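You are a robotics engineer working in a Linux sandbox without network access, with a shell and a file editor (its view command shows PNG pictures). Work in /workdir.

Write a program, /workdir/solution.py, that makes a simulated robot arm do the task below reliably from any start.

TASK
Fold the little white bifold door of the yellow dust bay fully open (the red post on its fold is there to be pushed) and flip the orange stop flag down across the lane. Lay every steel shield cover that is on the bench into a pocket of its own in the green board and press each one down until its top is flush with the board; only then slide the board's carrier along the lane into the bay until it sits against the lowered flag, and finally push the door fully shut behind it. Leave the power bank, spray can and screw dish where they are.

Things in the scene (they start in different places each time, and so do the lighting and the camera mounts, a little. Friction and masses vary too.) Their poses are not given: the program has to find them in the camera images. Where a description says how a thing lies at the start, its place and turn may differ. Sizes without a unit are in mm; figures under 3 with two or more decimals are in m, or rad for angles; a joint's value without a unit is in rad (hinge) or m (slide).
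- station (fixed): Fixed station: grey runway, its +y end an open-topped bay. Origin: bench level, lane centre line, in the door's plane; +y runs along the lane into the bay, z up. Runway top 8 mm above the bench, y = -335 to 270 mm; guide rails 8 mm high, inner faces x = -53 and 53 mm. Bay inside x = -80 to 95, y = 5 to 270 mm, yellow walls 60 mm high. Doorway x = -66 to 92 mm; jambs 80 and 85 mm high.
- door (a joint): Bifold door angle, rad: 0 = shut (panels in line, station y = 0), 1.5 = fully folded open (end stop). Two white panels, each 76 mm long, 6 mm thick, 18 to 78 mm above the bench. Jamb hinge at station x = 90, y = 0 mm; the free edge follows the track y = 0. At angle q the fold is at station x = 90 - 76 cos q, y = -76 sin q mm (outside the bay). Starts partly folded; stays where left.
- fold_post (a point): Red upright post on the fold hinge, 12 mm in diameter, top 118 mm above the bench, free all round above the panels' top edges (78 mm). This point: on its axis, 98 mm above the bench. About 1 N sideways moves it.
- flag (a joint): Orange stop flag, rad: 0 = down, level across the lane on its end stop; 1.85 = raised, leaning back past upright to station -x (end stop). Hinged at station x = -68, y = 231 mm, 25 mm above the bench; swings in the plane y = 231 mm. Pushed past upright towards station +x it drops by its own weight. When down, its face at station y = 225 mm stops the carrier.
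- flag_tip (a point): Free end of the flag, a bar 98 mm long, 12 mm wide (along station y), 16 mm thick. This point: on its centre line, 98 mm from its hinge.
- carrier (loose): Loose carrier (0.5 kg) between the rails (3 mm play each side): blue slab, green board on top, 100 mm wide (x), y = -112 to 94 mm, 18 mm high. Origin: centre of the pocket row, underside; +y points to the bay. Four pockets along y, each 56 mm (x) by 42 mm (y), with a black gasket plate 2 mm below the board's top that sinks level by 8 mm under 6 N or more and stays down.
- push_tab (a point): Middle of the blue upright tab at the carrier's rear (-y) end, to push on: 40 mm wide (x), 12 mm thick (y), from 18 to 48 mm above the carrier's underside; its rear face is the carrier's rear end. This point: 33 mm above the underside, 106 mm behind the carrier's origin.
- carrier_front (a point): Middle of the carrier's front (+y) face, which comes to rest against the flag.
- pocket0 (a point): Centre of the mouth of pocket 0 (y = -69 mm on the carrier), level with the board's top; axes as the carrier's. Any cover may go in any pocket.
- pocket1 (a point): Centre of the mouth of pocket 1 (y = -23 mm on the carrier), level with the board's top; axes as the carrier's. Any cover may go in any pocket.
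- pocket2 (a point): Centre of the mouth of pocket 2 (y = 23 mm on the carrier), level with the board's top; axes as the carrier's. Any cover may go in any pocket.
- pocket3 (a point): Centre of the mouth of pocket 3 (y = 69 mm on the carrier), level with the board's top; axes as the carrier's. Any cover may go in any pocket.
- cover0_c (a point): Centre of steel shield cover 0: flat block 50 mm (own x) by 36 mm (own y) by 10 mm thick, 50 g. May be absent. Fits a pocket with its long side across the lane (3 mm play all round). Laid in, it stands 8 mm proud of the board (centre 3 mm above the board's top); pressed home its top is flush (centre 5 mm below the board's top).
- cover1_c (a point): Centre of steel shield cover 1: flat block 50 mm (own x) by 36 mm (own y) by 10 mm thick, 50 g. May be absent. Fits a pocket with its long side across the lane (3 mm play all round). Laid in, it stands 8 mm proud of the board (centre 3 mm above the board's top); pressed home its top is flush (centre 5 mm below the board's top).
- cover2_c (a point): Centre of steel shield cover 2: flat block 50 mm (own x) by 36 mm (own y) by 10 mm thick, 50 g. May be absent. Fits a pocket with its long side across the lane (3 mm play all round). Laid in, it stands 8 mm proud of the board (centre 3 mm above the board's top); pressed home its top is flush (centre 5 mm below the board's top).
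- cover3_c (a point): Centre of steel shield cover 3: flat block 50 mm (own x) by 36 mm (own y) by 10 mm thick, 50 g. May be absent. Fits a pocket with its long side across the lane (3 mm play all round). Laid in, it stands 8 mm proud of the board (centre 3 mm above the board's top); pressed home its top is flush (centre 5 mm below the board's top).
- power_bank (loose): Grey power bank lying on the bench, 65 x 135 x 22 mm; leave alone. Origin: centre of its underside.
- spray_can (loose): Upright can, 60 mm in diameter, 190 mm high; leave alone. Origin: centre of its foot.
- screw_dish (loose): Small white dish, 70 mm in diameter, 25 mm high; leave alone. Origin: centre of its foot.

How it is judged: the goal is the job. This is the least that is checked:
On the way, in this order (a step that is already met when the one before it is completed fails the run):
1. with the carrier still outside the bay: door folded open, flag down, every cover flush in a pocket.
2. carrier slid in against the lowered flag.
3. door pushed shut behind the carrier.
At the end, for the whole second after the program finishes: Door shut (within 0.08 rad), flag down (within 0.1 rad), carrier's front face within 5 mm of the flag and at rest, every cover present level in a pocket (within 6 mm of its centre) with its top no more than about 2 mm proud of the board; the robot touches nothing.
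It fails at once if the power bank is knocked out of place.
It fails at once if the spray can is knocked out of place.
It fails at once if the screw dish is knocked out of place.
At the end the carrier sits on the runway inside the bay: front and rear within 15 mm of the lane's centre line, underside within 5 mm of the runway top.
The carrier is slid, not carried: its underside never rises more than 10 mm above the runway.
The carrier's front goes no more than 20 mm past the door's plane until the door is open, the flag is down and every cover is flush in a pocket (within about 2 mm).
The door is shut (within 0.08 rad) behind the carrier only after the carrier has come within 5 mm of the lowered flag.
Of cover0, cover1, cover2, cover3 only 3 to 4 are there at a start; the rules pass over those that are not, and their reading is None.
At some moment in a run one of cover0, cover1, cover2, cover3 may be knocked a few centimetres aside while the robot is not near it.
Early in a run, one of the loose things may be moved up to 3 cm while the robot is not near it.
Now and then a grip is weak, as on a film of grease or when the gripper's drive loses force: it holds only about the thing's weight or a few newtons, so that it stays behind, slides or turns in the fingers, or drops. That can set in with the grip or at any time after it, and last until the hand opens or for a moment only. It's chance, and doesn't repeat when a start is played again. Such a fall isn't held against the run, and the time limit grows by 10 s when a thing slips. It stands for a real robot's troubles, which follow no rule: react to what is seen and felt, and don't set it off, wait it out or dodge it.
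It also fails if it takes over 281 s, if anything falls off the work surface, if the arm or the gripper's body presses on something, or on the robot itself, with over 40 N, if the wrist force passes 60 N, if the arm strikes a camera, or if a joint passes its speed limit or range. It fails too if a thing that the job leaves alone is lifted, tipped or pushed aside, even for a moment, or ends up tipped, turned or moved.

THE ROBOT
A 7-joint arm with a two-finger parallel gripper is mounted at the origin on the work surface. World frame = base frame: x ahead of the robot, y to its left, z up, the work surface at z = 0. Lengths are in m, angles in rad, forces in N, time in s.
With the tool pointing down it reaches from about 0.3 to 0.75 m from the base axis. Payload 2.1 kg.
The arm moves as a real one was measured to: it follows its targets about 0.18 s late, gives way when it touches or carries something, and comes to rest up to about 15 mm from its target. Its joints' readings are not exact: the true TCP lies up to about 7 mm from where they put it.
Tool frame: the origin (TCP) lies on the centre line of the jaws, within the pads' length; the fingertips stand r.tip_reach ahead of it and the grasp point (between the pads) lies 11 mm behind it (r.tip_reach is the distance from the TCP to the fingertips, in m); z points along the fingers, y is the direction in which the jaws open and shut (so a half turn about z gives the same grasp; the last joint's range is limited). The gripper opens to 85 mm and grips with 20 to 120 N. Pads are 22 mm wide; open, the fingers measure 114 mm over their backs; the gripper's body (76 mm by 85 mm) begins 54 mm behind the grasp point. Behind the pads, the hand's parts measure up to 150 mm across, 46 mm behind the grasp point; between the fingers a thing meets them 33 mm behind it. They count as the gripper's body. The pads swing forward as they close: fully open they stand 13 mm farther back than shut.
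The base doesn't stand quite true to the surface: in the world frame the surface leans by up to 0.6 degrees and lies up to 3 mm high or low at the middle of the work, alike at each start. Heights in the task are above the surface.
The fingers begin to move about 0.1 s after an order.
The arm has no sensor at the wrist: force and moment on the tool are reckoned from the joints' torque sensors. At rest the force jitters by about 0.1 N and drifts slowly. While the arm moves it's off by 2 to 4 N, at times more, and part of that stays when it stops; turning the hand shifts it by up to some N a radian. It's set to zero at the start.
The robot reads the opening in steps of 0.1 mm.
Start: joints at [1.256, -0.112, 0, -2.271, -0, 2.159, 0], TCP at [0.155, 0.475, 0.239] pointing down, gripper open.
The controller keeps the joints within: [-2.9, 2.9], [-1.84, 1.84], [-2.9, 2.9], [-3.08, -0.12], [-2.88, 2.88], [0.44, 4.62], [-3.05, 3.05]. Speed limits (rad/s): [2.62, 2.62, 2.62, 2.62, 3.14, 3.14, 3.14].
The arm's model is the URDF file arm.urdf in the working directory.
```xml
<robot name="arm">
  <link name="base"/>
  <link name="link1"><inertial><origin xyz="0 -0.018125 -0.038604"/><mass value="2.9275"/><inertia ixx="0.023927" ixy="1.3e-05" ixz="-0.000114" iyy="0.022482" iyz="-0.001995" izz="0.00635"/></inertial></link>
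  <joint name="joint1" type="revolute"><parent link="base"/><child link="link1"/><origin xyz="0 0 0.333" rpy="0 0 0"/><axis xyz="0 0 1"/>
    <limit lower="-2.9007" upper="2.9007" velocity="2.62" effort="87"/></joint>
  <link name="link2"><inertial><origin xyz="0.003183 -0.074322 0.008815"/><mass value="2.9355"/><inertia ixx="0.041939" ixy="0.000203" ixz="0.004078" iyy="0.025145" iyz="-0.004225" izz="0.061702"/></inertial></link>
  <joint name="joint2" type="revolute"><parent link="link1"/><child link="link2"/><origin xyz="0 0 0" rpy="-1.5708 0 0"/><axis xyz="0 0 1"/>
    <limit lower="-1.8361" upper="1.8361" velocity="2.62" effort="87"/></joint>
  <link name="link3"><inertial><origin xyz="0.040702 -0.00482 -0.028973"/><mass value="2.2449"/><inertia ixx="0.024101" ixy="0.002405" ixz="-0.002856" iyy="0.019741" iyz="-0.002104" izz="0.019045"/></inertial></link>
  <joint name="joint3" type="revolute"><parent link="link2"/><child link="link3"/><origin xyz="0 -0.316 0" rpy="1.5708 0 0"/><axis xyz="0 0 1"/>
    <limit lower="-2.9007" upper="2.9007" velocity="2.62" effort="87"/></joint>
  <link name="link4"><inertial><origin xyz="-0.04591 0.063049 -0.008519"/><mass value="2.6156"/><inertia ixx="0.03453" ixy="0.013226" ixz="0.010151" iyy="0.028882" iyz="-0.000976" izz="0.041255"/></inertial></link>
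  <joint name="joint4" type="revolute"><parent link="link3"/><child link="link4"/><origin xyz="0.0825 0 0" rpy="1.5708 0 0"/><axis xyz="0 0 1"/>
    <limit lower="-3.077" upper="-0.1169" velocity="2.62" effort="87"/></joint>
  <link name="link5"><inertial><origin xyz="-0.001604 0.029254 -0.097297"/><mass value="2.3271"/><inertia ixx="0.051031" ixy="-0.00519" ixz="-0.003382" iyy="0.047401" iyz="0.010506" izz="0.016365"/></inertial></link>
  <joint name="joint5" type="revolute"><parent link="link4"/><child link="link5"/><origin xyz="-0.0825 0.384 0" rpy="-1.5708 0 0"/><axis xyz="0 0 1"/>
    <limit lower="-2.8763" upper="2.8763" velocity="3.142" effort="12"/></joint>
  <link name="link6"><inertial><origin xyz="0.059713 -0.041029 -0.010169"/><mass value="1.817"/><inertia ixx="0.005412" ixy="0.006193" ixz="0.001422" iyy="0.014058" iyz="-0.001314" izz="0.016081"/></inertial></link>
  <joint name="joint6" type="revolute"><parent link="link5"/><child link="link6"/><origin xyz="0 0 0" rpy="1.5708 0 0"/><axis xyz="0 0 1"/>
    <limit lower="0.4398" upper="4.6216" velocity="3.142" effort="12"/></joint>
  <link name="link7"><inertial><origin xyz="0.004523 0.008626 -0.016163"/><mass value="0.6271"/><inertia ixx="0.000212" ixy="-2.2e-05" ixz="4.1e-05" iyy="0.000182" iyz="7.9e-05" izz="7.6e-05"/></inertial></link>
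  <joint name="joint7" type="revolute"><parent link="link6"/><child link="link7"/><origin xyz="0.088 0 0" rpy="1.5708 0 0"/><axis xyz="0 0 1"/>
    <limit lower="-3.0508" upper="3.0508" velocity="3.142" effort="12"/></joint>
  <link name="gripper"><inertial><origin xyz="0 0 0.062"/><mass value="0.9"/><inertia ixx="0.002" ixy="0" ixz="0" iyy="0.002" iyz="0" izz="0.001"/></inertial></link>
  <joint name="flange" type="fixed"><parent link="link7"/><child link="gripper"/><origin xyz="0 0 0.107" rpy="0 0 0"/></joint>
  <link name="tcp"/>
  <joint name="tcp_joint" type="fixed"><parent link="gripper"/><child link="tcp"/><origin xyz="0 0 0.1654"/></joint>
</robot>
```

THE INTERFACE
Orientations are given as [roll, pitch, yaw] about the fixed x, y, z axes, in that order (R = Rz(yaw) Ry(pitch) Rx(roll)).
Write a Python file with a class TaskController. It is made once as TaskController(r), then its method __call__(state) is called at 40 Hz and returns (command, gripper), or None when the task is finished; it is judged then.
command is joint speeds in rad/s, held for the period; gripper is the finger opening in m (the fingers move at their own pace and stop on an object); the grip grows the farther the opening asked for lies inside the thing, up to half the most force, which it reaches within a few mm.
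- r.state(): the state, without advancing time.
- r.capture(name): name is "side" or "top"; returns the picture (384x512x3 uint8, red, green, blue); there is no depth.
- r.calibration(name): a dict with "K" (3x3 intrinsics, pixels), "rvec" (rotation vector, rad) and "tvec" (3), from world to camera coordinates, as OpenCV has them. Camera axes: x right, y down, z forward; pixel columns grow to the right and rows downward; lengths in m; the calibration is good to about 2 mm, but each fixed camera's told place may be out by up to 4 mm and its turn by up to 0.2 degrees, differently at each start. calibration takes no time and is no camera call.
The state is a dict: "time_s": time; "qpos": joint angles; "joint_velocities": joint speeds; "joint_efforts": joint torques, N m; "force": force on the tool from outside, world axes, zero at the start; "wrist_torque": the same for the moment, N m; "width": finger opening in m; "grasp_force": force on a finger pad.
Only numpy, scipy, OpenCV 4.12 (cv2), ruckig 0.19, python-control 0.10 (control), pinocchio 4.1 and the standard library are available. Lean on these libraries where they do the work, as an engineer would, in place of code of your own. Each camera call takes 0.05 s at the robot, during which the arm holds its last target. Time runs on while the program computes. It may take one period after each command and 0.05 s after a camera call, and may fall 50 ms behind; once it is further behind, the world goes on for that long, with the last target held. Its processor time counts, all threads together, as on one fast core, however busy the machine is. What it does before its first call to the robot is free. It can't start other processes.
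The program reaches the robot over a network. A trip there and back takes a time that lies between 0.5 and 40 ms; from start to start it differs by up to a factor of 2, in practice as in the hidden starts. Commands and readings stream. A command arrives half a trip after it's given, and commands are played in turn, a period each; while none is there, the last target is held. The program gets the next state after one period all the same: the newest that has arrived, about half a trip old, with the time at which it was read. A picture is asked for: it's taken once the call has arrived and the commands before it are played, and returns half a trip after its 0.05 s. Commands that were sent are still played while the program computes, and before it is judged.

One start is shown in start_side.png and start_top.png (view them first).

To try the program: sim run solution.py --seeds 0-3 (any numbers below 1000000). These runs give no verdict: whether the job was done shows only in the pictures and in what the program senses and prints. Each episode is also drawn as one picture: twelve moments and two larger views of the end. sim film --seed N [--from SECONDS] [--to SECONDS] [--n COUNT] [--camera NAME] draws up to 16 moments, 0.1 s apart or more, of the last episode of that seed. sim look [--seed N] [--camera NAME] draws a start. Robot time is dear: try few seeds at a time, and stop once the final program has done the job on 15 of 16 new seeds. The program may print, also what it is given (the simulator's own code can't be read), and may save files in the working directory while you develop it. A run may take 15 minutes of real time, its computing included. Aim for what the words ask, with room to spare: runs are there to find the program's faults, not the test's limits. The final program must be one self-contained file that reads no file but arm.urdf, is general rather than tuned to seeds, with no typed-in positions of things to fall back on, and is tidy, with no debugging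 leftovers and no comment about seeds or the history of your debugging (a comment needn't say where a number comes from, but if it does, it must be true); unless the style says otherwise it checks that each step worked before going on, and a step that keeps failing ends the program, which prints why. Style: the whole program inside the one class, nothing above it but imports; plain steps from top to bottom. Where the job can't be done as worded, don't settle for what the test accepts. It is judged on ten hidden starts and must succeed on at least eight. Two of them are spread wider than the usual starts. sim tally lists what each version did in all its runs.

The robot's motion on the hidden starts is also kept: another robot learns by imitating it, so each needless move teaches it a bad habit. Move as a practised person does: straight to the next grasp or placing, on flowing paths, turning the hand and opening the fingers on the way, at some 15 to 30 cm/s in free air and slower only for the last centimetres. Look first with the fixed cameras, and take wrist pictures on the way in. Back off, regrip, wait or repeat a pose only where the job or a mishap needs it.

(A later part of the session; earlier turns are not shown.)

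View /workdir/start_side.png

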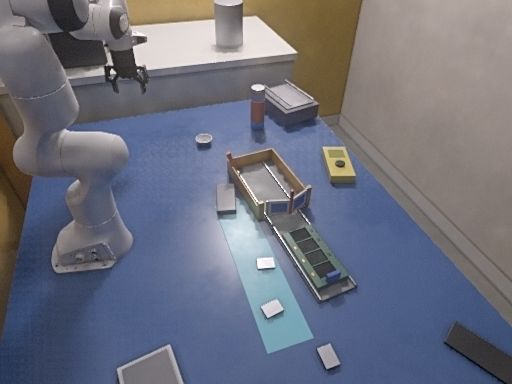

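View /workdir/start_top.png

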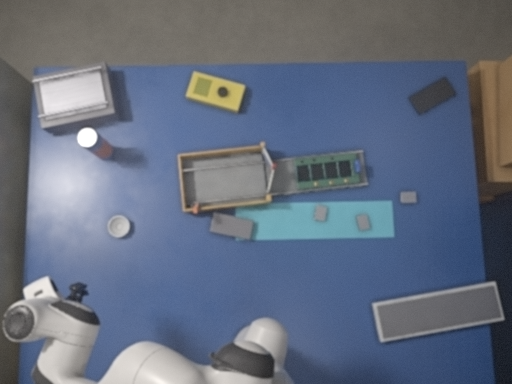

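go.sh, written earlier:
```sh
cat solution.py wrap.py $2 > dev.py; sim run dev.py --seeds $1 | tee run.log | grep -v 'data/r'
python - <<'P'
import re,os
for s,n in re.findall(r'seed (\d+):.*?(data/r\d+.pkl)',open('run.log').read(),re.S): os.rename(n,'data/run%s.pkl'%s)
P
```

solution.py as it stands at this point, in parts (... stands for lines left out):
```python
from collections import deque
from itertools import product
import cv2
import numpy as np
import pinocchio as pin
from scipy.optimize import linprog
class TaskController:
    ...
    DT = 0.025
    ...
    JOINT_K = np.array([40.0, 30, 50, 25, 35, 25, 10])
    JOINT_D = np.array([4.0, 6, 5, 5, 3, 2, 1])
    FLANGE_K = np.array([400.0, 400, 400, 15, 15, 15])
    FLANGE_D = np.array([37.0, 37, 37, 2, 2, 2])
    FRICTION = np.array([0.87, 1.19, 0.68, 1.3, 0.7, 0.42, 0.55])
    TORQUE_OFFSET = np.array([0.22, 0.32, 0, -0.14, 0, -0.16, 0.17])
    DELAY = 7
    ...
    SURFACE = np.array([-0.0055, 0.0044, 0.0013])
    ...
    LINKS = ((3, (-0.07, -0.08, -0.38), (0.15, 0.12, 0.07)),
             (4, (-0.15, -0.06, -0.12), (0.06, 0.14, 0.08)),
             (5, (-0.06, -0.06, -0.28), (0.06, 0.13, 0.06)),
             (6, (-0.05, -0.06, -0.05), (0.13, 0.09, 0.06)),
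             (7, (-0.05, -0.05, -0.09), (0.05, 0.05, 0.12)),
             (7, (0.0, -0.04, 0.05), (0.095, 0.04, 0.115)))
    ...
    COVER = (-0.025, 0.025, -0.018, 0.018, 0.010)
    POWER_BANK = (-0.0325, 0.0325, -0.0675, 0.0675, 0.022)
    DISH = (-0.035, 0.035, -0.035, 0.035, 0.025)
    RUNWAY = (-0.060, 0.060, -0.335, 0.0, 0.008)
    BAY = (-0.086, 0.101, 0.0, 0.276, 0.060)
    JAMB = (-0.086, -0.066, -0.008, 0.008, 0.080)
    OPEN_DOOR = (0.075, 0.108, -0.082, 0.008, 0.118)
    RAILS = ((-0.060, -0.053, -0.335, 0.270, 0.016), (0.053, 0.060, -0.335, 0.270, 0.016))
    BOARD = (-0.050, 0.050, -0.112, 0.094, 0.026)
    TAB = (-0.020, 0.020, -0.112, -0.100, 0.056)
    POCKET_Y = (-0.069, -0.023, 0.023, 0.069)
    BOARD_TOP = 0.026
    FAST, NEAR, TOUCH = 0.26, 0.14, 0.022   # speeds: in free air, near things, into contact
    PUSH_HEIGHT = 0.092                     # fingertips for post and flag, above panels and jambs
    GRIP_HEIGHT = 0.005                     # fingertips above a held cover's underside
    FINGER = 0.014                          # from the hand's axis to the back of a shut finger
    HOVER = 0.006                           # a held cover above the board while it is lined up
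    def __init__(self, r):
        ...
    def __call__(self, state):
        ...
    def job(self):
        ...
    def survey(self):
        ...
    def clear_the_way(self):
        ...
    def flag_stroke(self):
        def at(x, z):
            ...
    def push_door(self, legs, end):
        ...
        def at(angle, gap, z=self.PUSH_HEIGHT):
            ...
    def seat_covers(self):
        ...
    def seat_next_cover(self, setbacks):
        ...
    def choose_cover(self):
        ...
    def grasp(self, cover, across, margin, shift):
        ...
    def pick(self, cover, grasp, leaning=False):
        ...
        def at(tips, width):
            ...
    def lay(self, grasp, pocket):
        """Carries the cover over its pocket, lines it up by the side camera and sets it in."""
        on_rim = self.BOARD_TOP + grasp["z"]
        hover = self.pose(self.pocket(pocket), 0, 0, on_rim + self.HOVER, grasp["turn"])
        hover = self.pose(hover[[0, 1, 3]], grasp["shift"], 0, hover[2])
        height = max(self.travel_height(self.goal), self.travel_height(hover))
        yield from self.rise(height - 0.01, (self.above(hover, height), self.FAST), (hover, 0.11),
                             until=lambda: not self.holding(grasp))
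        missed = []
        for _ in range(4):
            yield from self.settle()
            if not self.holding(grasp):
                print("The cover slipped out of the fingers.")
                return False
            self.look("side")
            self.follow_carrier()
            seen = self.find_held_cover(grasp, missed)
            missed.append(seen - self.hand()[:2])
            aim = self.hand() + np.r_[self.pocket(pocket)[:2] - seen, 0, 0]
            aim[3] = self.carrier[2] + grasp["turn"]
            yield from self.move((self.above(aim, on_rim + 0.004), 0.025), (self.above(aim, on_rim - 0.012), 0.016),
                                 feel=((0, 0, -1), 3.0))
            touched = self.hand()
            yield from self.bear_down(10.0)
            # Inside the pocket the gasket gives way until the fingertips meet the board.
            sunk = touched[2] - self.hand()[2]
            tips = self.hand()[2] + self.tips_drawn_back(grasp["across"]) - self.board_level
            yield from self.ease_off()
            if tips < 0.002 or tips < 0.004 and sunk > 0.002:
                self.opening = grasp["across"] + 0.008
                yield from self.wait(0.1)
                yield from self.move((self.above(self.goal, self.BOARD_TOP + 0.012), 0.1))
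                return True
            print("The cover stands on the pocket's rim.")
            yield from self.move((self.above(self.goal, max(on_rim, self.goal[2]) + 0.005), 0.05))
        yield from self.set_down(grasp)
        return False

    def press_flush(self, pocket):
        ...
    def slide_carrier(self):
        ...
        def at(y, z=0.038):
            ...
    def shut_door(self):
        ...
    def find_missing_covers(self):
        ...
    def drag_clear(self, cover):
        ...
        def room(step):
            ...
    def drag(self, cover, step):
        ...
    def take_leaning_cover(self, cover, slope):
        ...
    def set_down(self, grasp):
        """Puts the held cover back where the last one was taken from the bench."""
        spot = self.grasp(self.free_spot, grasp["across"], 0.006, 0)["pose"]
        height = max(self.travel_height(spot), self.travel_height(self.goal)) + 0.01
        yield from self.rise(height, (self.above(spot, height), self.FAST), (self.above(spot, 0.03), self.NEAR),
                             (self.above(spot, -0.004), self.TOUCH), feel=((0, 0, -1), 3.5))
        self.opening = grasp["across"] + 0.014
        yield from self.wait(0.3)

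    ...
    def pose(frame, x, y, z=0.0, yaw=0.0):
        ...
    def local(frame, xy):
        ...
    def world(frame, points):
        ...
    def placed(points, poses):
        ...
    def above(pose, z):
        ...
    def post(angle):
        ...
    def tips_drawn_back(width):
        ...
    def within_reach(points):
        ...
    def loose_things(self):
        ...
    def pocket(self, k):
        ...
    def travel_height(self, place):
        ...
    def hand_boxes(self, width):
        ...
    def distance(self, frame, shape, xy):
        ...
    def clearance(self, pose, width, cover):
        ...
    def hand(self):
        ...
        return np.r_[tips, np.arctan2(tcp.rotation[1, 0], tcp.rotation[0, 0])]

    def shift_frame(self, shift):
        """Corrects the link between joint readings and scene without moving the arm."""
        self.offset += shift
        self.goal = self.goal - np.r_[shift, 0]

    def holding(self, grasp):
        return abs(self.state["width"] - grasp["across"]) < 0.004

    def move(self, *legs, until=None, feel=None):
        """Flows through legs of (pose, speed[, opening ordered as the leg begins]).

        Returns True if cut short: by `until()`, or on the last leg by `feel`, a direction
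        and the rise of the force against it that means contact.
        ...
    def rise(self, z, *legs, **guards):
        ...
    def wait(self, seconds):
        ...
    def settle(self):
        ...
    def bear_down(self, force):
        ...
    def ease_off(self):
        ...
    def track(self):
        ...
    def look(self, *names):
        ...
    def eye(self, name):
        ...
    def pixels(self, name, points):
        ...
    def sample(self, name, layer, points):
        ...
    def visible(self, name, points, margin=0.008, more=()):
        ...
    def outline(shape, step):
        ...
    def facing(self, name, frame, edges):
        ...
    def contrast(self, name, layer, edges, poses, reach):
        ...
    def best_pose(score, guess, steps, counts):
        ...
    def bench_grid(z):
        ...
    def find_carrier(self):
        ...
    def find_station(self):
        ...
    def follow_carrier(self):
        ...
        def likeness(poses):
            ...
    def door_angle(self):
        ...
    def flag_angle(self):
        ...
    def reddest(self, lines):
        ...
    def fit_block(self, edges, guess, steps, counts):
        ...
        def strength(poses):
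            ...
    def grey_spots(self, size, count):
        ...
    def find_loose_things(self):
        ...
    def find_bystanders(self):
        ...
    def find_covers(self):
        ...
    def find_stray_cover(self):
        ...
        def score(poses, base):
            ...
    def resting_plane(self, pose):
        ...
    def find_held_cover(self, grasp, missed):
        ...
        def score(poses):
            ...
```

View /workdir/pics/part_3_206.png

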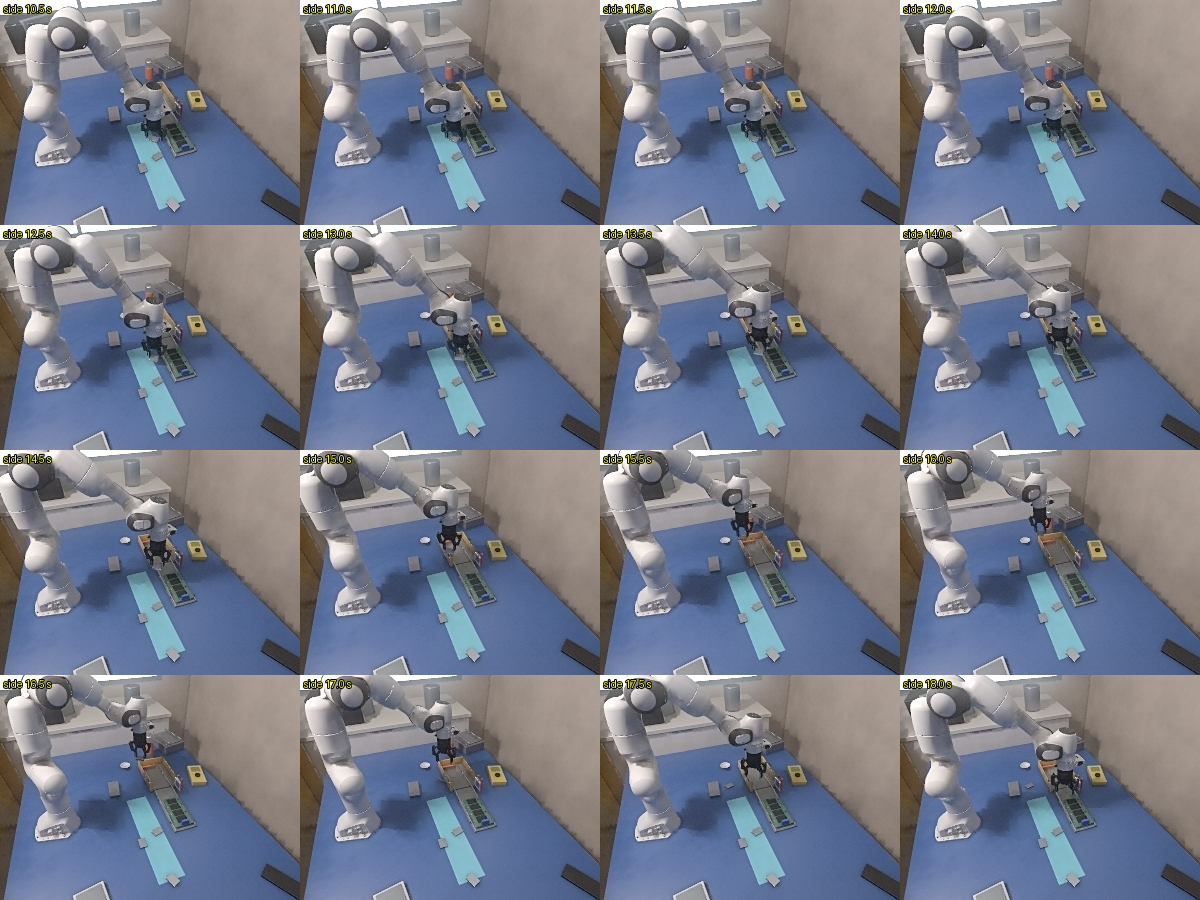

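```bash
cd /workdir && sim film --seed 206 --from 12.2 --to 13.7 --n 4 --camera side; sim film --seed 206 --from 14.5 --to 16.6 --n 4 --camera side; cat wrap.py drop.py go.sh; ls
```

```text
picture: /workdir/pics/part_4_206.png
picture: /workdir/pics/part_5_206.png

import pickle,time
np.set_printoptions(precision=4,suppress=True,linewidth=200)
Base=TaskController
class Rec:
    def __init__(s,r,pics): s.r=r;s.pics=pics;s.tip_reach=r.tip_reach
    def state(s): return s.r.state()
    def calibration(s,n): return s.r.calibration(n)
    def capture(s,n):
        im=s.r.capture(n);s.pics.append((n,im,s.r.state()));return im
class TaskController(Base):
    CAP=90
    def __init__(s,r):
        s.L=[];s.pics=[];s.N=[];s.H=[];Base.__init__(s,Rec(r,s.pics));s.cal={n:r.calibration(n) for n in('top','side')}
    def note(s,*a):
        s.N.append((s.state['time_s'],)+a)
    def find_held_cover(s,g,h):
        hand,off,var=s.hand(),s.offset.copy(),s.offset_variance.copy();p=Base.find_held_cover(s,g,h)
        s.H.append(dict(pic=len(s.pics)-1,grasp=dict(g),hand=hand,var=var,missed=list(h),carrier=s.carrier,filled=list(s.filled),offset=off,t=s.state['time_s'],seen=p));return p
    def door_angle(s):
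        a=Base.door_angle(s);s.note('door',a,Base.flag_angle(s));return a
    def __call__(s,st):
        try:o=Base.__call__(s,st)
        except Exception:
            import traceback;print(traceback.format_exc());o=None
        if st['time_s']>s.CAP:o=None
        s.L.append(dict(st,goal=s.goal.copy(),hand=s.hand(),load=s.load,ic=s.in_contact,trim=s.trim,cmd=o[0] if o else np.zeros(7),op=s.opening,off=s.offset.copy()))
        if o is None:
            n='data/r%d.pkl'%time.time_ns();pickle.dump(dict(L=s.L,pics=s.pics,N=s.N,H=s.H,cal=s.cal,cams=s.cameras,station=s.station,filled=s.filled,carrier=s.carrier),open(n,'wb'));print(n)
        return o

Dev=TaskController
class TaskController(Dev):
    CAP=200
    PLAN=[-.054,'bias',-.049,-.057]
    def __init__(s,r):
        s.done=set();s.arm=None;s.tick=0;Dev.__init__(s,r)
    def lay(s,g,p):
        k=len(s.filled)
        if k not in s.done: s.done.add(k);s.arm=s.PLAN[k]
        r=yield from Dev.lay(s,g,p);s.arm=None;return r
    def find_held_cover(s,g,m):
        p=Dev.find_held_cover(s,g,m)
        if s.arm=='hover':s.tick=-22;s.arm=None
        if s.arm=='bias':s.arm=None;p=p+[.006,0]
        return p
    def job(s):
        yield from Dev.job(s)
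        yield from s.move((s.pose(s.station,-.1,-.3,.2,-1.5),.26));yield from s.settle();s.look();s.door_angle()
    def __call__(s,st):
        o=Dev.__call__(s,st)
        if isinstance(s.arm,float) and s.local(s.station,s.hand()[:2])[0]>s.arm-.045: s.tick=4;s.arm=None;print('forced drop')
        if s.tick<0:
            s.tick+=1
            if s.tick==0:s.tick=4;print('forced drop at hover')
        if s.tick>0 and o: s.tick-=1;return o[0],.062
        return o
cat solution.py wrap.py $2 > dev.py; sim run dev.py --seeds $1 | tee run.log | grep -v 'data/r'
python - <<'P'
import re,os
for s,n in re.findall(r'seed (\d+):.*?(data/r\d+.pkl)',open('run.log').read(),re.S): os.rename(n,'data/run%s.pkl'%s)
P
__pycache__
acc.py
arm.urdf
armsim.py
before_tidy.py
cap.py
car.py
data
dev.py
drop.py
ed.py
end.py
feat.py
go.sh
half.py
he.py
held.py
ident.py
knock.py
lean.py
logged.py
miss.py
o.log
off.py
pics
pl.py
probe.log
probe.py
probe2.py
rec.py
run.log
show.py
solution.py
start_side.png
start_top.png
stray.py
tilt.py
tune.py
tune2.py
tune3.py
util.py
vis0.py
vis1.py
wrap.py
```

View /workdir/pics/part_4_206.png

View /workdir/pics/part_5_206.png

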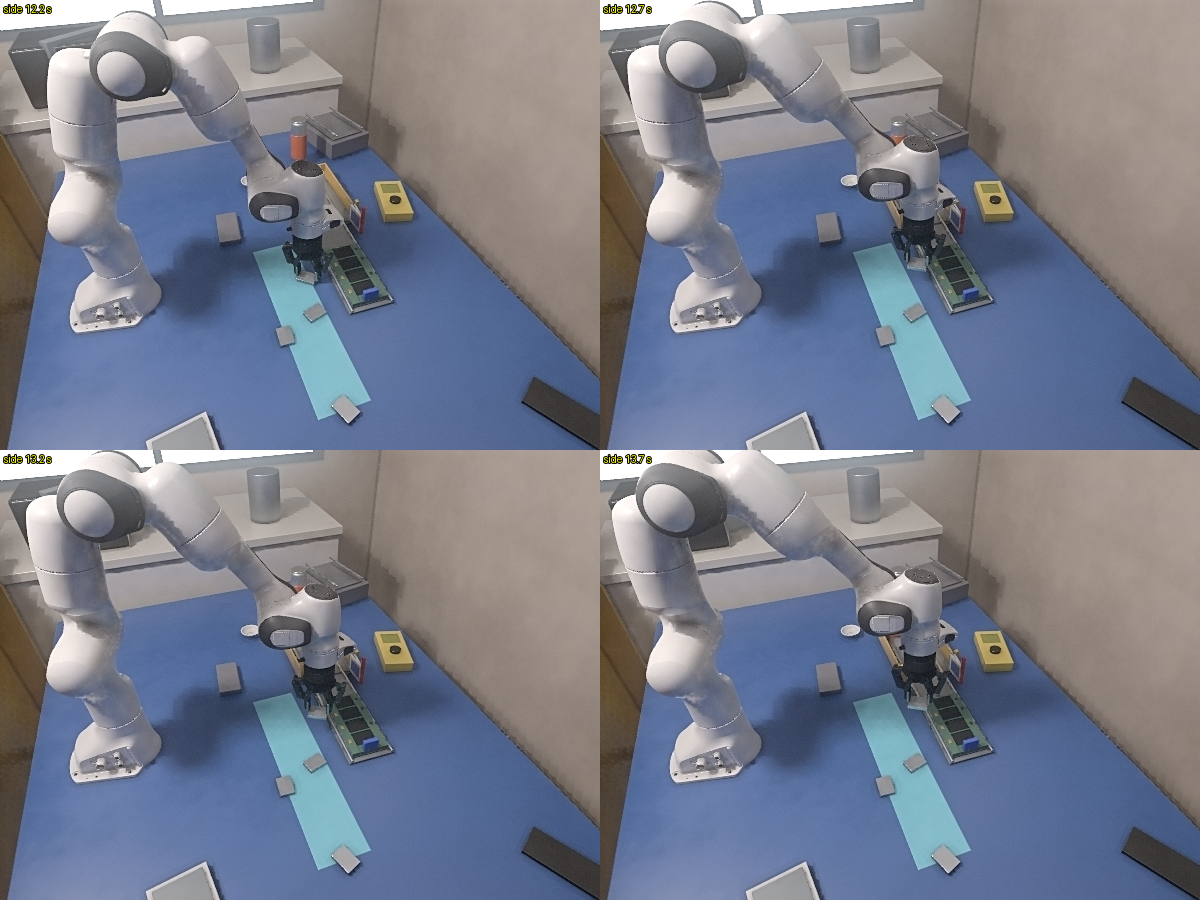

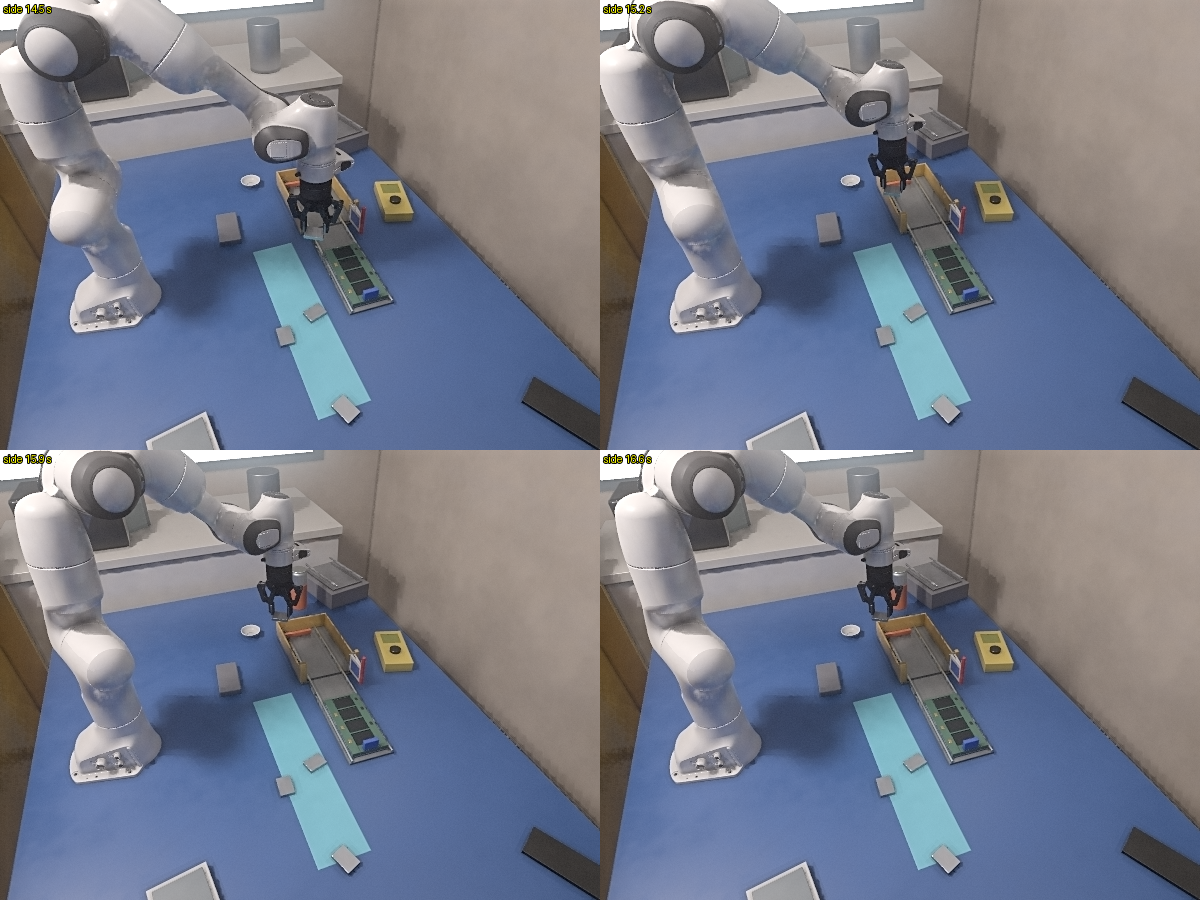

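```bash
cd /workdir && ls data | head -60; python3 - <<'EOF'
import pickle,glob,numpy as np
for f in sorted(glob.glob('data/run*.pkl')):
    d=pickle.load(open(f,'rb'));L=d['L']
    if 'op' not in L[0]: continue
    op=np.array([l['op'] for l in L]);w=np.array([l['width'] for l in L]);g=np.array([l['grasp_force'] for l in L]);t=np.array([l['time_s'] for l in L])
    m=(abs(op-0.038)<1e-4)|(abs(op-0.024)<1e-4)
    idx=np.flatnonzero(np.diff(np.r_[0,m,0]))
    for a,b in zip(idx[::2],idx[1::2]):
        if b-a>25:
            s=slice(a+12,b)
            print(f[8:-4],'%.1f'%t[a],'op',op[a].round(3),'w %.1f..%.1f end %.1f'%(w[s].min()*1e3,w[s].max()*1e3,w[b-1]*1e3),'g %.1f..%.1f end %.1f'%(g[s].min(),g[s].max(),g[b-1]))
EOF
```

```text
d0.pkl
d1.pkl
d10.pkl
d100.pkl
d101.pkl
d102.pkl
d103.pkl
d104.pkl
d105.pkl
d106.pkl
d107.pkl
d108.pkl
d109.pkl
d11.pkl
d110.pkl
d111.pkl
d112.pkl
d113.pkl
d114.pkl
d115.pkl
d116.pkl
d117.pkl
d118.pkl
d119.pkl
d12.pkl
d120.pkl
d121.pkl
d122.pkl
d123.pkl
d124.pkl
d125.pkl
d126.pkl
d127.pkl
d128.pkl
d129.pkl
d13.pkl
d130.pkl
d131.pkl
d132.pkl
d133.pkl
d134.pkl
d135.pkl
d136.pkl
d137.pkl
d138.pkl
d139.pkl
d14.pkl
d15.pkl
d16.pkl
d17.pkl
d18.pkl
d19.pkl
d2.pkl
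d3.pkl
d4.pkl
d5.pkl
d6.pkl
d7.pkl
d8.pkl
d9.pkl
0 10.6 op 0.038 w 47.7..50.0 end 47.7 g 2.0..69.8 end 64.0
0 21.0 op 0.038 w 47.6..50.0 end 47.6 g 1.8..74.4 end 64.0
0 31.5 op 0.024 w 33.7..35.6 end 33.7 g 7.0..61.5 end 61.5
1 10.7 op 0.038 w 47.8..49.9 end 49.7 g 3.1..66.0 end 10.1
1 26.9 op 0.038 w 47.7..47.7 end 47.7 g 63.7..71.4 end 66.0
1 37.0 op 0.038 w 47.3..49.8 end 49.7 g 8.3..61.7 end 12.8
1 47.5 op 0.038 w 47.7..47.7 end 47.7 g 62.8..69.7 end 65.0
1 57.7 op 0.038 w 47.7..47.7 end 47.7 g 62.5..74.9 end 64.9
101 12.4 op 0.038 w 47.2..47.2 end 47.2 g 61.7..70.8 end 64.3
101 24.8 op 0.038 w 47.6..49.9 end 47.8 g 3.2..68.8 end 66.1
101 42.6 op 0.024 w 33.7..33.7 end 33.7 g 60.0..69.3 end 62.9
101 61.1 op 0.038 w 47.6..47.6 end 47.6 g 61.6..75.1 end 64.2
104 11.6 op 0.038 w 47.3..47.5 end 47.3 g 61.6..61.6 end 61.6
104 19.3 op 0.038 w 47.6..49.2 end 49.2 g 24.0..61.9 end 24.0
104 31.4 op 0.038 w 47.6..47.6 end 47.6 g 62.0..72.7 end 64.0
104 47.4 op 0.038 w 49.2..49.7 end 49.5 g 11.6..24.0 end 17.9
104 70.5 op 0.038 w 47.8..47.8 end 47.8 g 61.8..61.9 end 61.9
104 79.4 op 0.038 w 47.9..47.9 end 47.9 g 62.8..67.4 end 64.2
104 92.7 op 0.038 w 47.7..47.7 end 47.7 g 62.2..62.2 end 62.2
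104 101.8 op 0.024 w 33.5..33.5 end 33.5 g 59.7..59.8 end 59.8
104 113.0 op 0.038 w 47.7..47.7 end 47.7 g 62.1..74.7 end 64.6
1040 11.8 op 0.038 w 47.3..47.3 end 47.3 g 61.6..61.6 end 61.6
1040 17.1 op 0.038 w 47.7..47.7 end 47.7 g 62.0..73.0 end 64.0
1040 26.1 op 0.038 w 47.7..47.7 end 47.7 g 62.1..62.2 end 62.2
1040 32.7 op 0.038 w 37.9..49.8 end 37.9 g 0.0..20.5 end 0.0
120 11.8 op 0.038 w 37.9..60.1 end 37.9 g 0.0..61.7 end 0.0
120 16.4 op 0.038 w 47.8..47.8 end 47.8 g 60.9..72.3 end 63.5
120 25.2 op 0.038 w 37.9..49.8 end 37.9 g 0.0..19.2 end 0.0
120 29.1 op 0.038 w 47.7..47.7 end 47.7 g 62.3..71.8 end 64.5
120 38.4 op 0.038 w 37.9..60.1 end 37.9 g 0.0..61.6 end 0.0
120 43.8 op 0.038 w 47.6..47.6 end 47.6 g 61.8..71.0 end 64.0
120 53.3 op 0.024 w 24.0..46.7 end 24.0 g 0.0..60.0 end 0.0
120 57.8 op 0.024 w 33.7..33.7 end 33.7 g 60.0..67.7 end 62.0
129 12.0 op 0.038 w 47.5..47.5 end 47.5 g 61.6..61.6 end 61.6
129 28.1 op 0.038 w 47.8..47.8 end 47.8 g 62.8..62.8 end 62.8
129 45.4 op 0.038 w 47.9..47.9 end 47.9 g 61.1..61.2 end 61.2
129 63.1 op 0.038 w 47.7..47.7 end 47.7 g 62.5..62.5 end 62.5
135 11.8 op 0.038 w 37.9..60.1 end 37.9 g 0.0..61.6 end 0.0
135 16.6 op 0.038 w 47.7..47.7 end 47.7 g 62.0..73.0 end 64.6
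135 26.1 op 0.038 w 47.7..47.7 end 47.7 g 62.1..68.6 end 64.0
135 38.1 op 0.024 w 24.0..46.7 end 24.0 g 0.0..60.2 end 0.0
135 46.1 op 0.024 w 33.7..33.7 end 33.7 g 59.9..71.3 end 63.1
135 55.1 op 0.038 w 37.9..60.1 end 37.9 g 0.0..62.1 end 0.0
135 60.2 op 0.038 w 47.7..47.7 end 47.7 g 62.3..74.0 end 64.4
2 15.2 op 0.038 w 47.6..47.6 end 47.6 g 61.6..71.7 end 63.8
2 24.6 op 0.038 w 47.8..47.8 end 47.8 g 63.0..70.0 end 64.2
2 34.3 op 0.024 w 33.7..33.7 end 33.7 g 60.5..68.4 end 63.0
2 44.1 op 0.024 w 34.0..34.0 end 34.0 g 62.1..80.0 end 64.7
3 12.5 op 0.038 w 47.2..47.2 end 47.2 g 61.8..74.2 end 64.3
3 21.4 op 0.038 w 47.6..47.6 end 47.6 g 61.8..69.8 end 63.7
3 31.2 op 0.038 w 47.7..47.7 end 47.7 g 62.2..73.1 end 64.4
3 40.9 op 0.038 w 47.8..47.8 end 47.8 g 63.5..71.2 end 65.2
4 11.6 op 0.038 w 47.6..47.6 end 47.6 g 61.8..72.3 end 64.0
4 20.8 op 0.038 w 47.7..47.7 end 47.7 g 62.6..70.2 end 64.5
4 30.8 op 0.038 w 47.6..47.6 end 47.6 g 61.8..74.9 end 63.9
5 12.2 op 0.038 w 47.7..49.5 end 49.3 g 15.8..52.2 end 25.2
5 21.1 op 0.038 w 47.6..47.6 end 47.6 g 61.6..71.1 end 64.0
5 29.9 op 0.038 w 47.3..48.7 end 47.3 g 59.6..79.6 end 73.9
5 39.2 op 0.024 w 34.2..34.2 end 34.2 g 59.4..60.8 end 59.8
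6 12.8 op 0.038 w 48.4..49.8 end 49.7 g 7.8..33.6 end 10.6
6 22.4 op 0.038 w 47.8..47.8 end 47.8 g 62.7..73.0 end 64.8
6 32.4 op 0.038 w 47.8..47.8 end 47.8 g 63.1..71.3 end 65.0
7 12.4 op 0.038 w 47.5..47.5 end 47.5 g 61.6..73.9 end 63.7
7 21.4 op 0.038 w 47.6..47.6 end 47.6 g 61.9..73.3 end 63.8
7 31.0 op 0.038 w 47.6..47.6 end 47.6 g 61.6..69.2 end 63.7
7 41.7 op 0.038 w 47.5..47.5 end 47.5 g 61.6..76.4 end 64.1
8 11.9 op 0.038 w 37.9..60.6 end 37.9 g 0.0..61.6 end 0.0
8 17.0 op 0.038 w 47.6..47.6 end 47.6 g 61.3..71.6 end 64.0
8 26.5 op 0.038 w 37.9..60.8 end 37.9 g 0.0..60.4 end 0.0
8 35.3 op 0.038 w 47.2..47.2 end 47.2 g 61.5..75.5 end 70.1
8 48.7 op 0.038 w 46.5..60.6 end 46.5 g 0.0..71.7 end 62.8
8 59.0 op 0.024 w 24.0..47.1 end 24.0 g 0.0..0.0 end 0.0
8 62.7 op 0.024 w 33.7..33.7 end 33.7 g 60.0..73.5 end 63.7
9 11.8 op 0.038 w 37.9..60.5 end 37.9 g 0.0..61.6 end 0.0
9 17.2 op 0.038 w 47.6..47.6 end 47.6 g 61.8..70.0 end 63.4
9 27.0 op 0.038 w 37.9..60.5 end 37.9 g 0.0..61.4 end 0.0
9 55.1 op 0.038 w 46.1..60.5 end 46.1 g 0.0..73.9 end 62.7
9 65.1 op 0.024 w 24.0..46.7 end 24.0 g 0.0..0.0 end 0.0
9 68.8 op 0.024 w 33.5..33.5 end 33.5 g 59.7..71.9 end 62.6
```

```bash
cd /workdir && python3 - <<'EOF'
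s=open('solution.py').read()
def rep(a,b):
    global s
    assert s.count(a)==1,(a,s.count(a))
    s=s.replace(a,b)
rep('''            if not self.holding(grasp):
                print("The cover slipped out of the fingers.")
                return False
''','''            if self.state["width"] < self.opening + 0.002:
                print("The cover slipped out of the fingers.")
                return False
            if not self.holding(grasp):
                print("The cover hangs askew in the fingers.")
                break
''')
rep('''        height = max(self.travel_height(spot), self.travel_height(self.goal)) + 0.01
        yield from self.rise(height, (self.above(spot, height), self.FAST), (self.above(spot, 0.03), self.NEAR),
''','''        height = max(self.travel_height(spot), self.travel_height(self.goal)) + 0.01
        if np.linalg.norm(spot[:2] - self.goal[:2]) < 0.02:
            height = 0.03
        yield from self.rise(height, (self.above(spot, height), self.NEAR), (self.above(spot, 0.03), self.NEAR),
''')
rep('''    def holding(self, grasp):
''','''    def holding(self, grasp):
        """Whether the cover sits squarely between the pads."""
''')
open('solution.py','w').write(s)
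EOF
cat > askew.py <<'EOF'

Base=TaskController
class TaskController(Base):
    def __init__(s,r):
        s.done=set();s.arm=None;s.bad=False;Base.__init__(s,r)
    def lay(s,g,p):
        k=len(s.filled)
        if k not in s.done and k<2: s.done.add(k);s.arm=(0.03,0.07)[k];s.t0=s.state['time_s']
        r=yield from Base.lay(s,g,p);s.arm=None;s.bad=False;print(round(s.state['time_s'],1),'lay',r);return r
    def holding(s,g):
        if s.arm and s.hand()[2]>s.arm and (s.arm<.05 or s.state['time_s']-s.t0>1.1): s.bad=True
        return Base.holding(s,g) and not s.bad
EOF
cat solution.py askew.py > dev.py; sim run dev.py --seeds 206
```

```text
seed 206: ran (73.63 s, 1.11 s of it while the program computed)
  peaks (forces smoothed over 0.04 s; joint_speed as a share of its limit): {'wrist_N': 18.28, 'joint_speed': 0.5}
  printed:
    The cover hangs askew in the fingers.
    14.8 lay False
    22.4 lay True
    The cover hangs askew in the fingers.
    32.0 lay False
    39.5 lay True
    50.1 lay True
    59.9 lay True
    Done.
seed 206 drawn, picture: /workdir/pics/film_91_206.png
1 run
```

```bash
cd /workdir && sim film --seed 206 --from 11.8 --to 19.3 --n 16 --camera side
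```

```text
picture: /workdir/pics/part_6_206.png
```

View /workdir/pics/part_6_206.png

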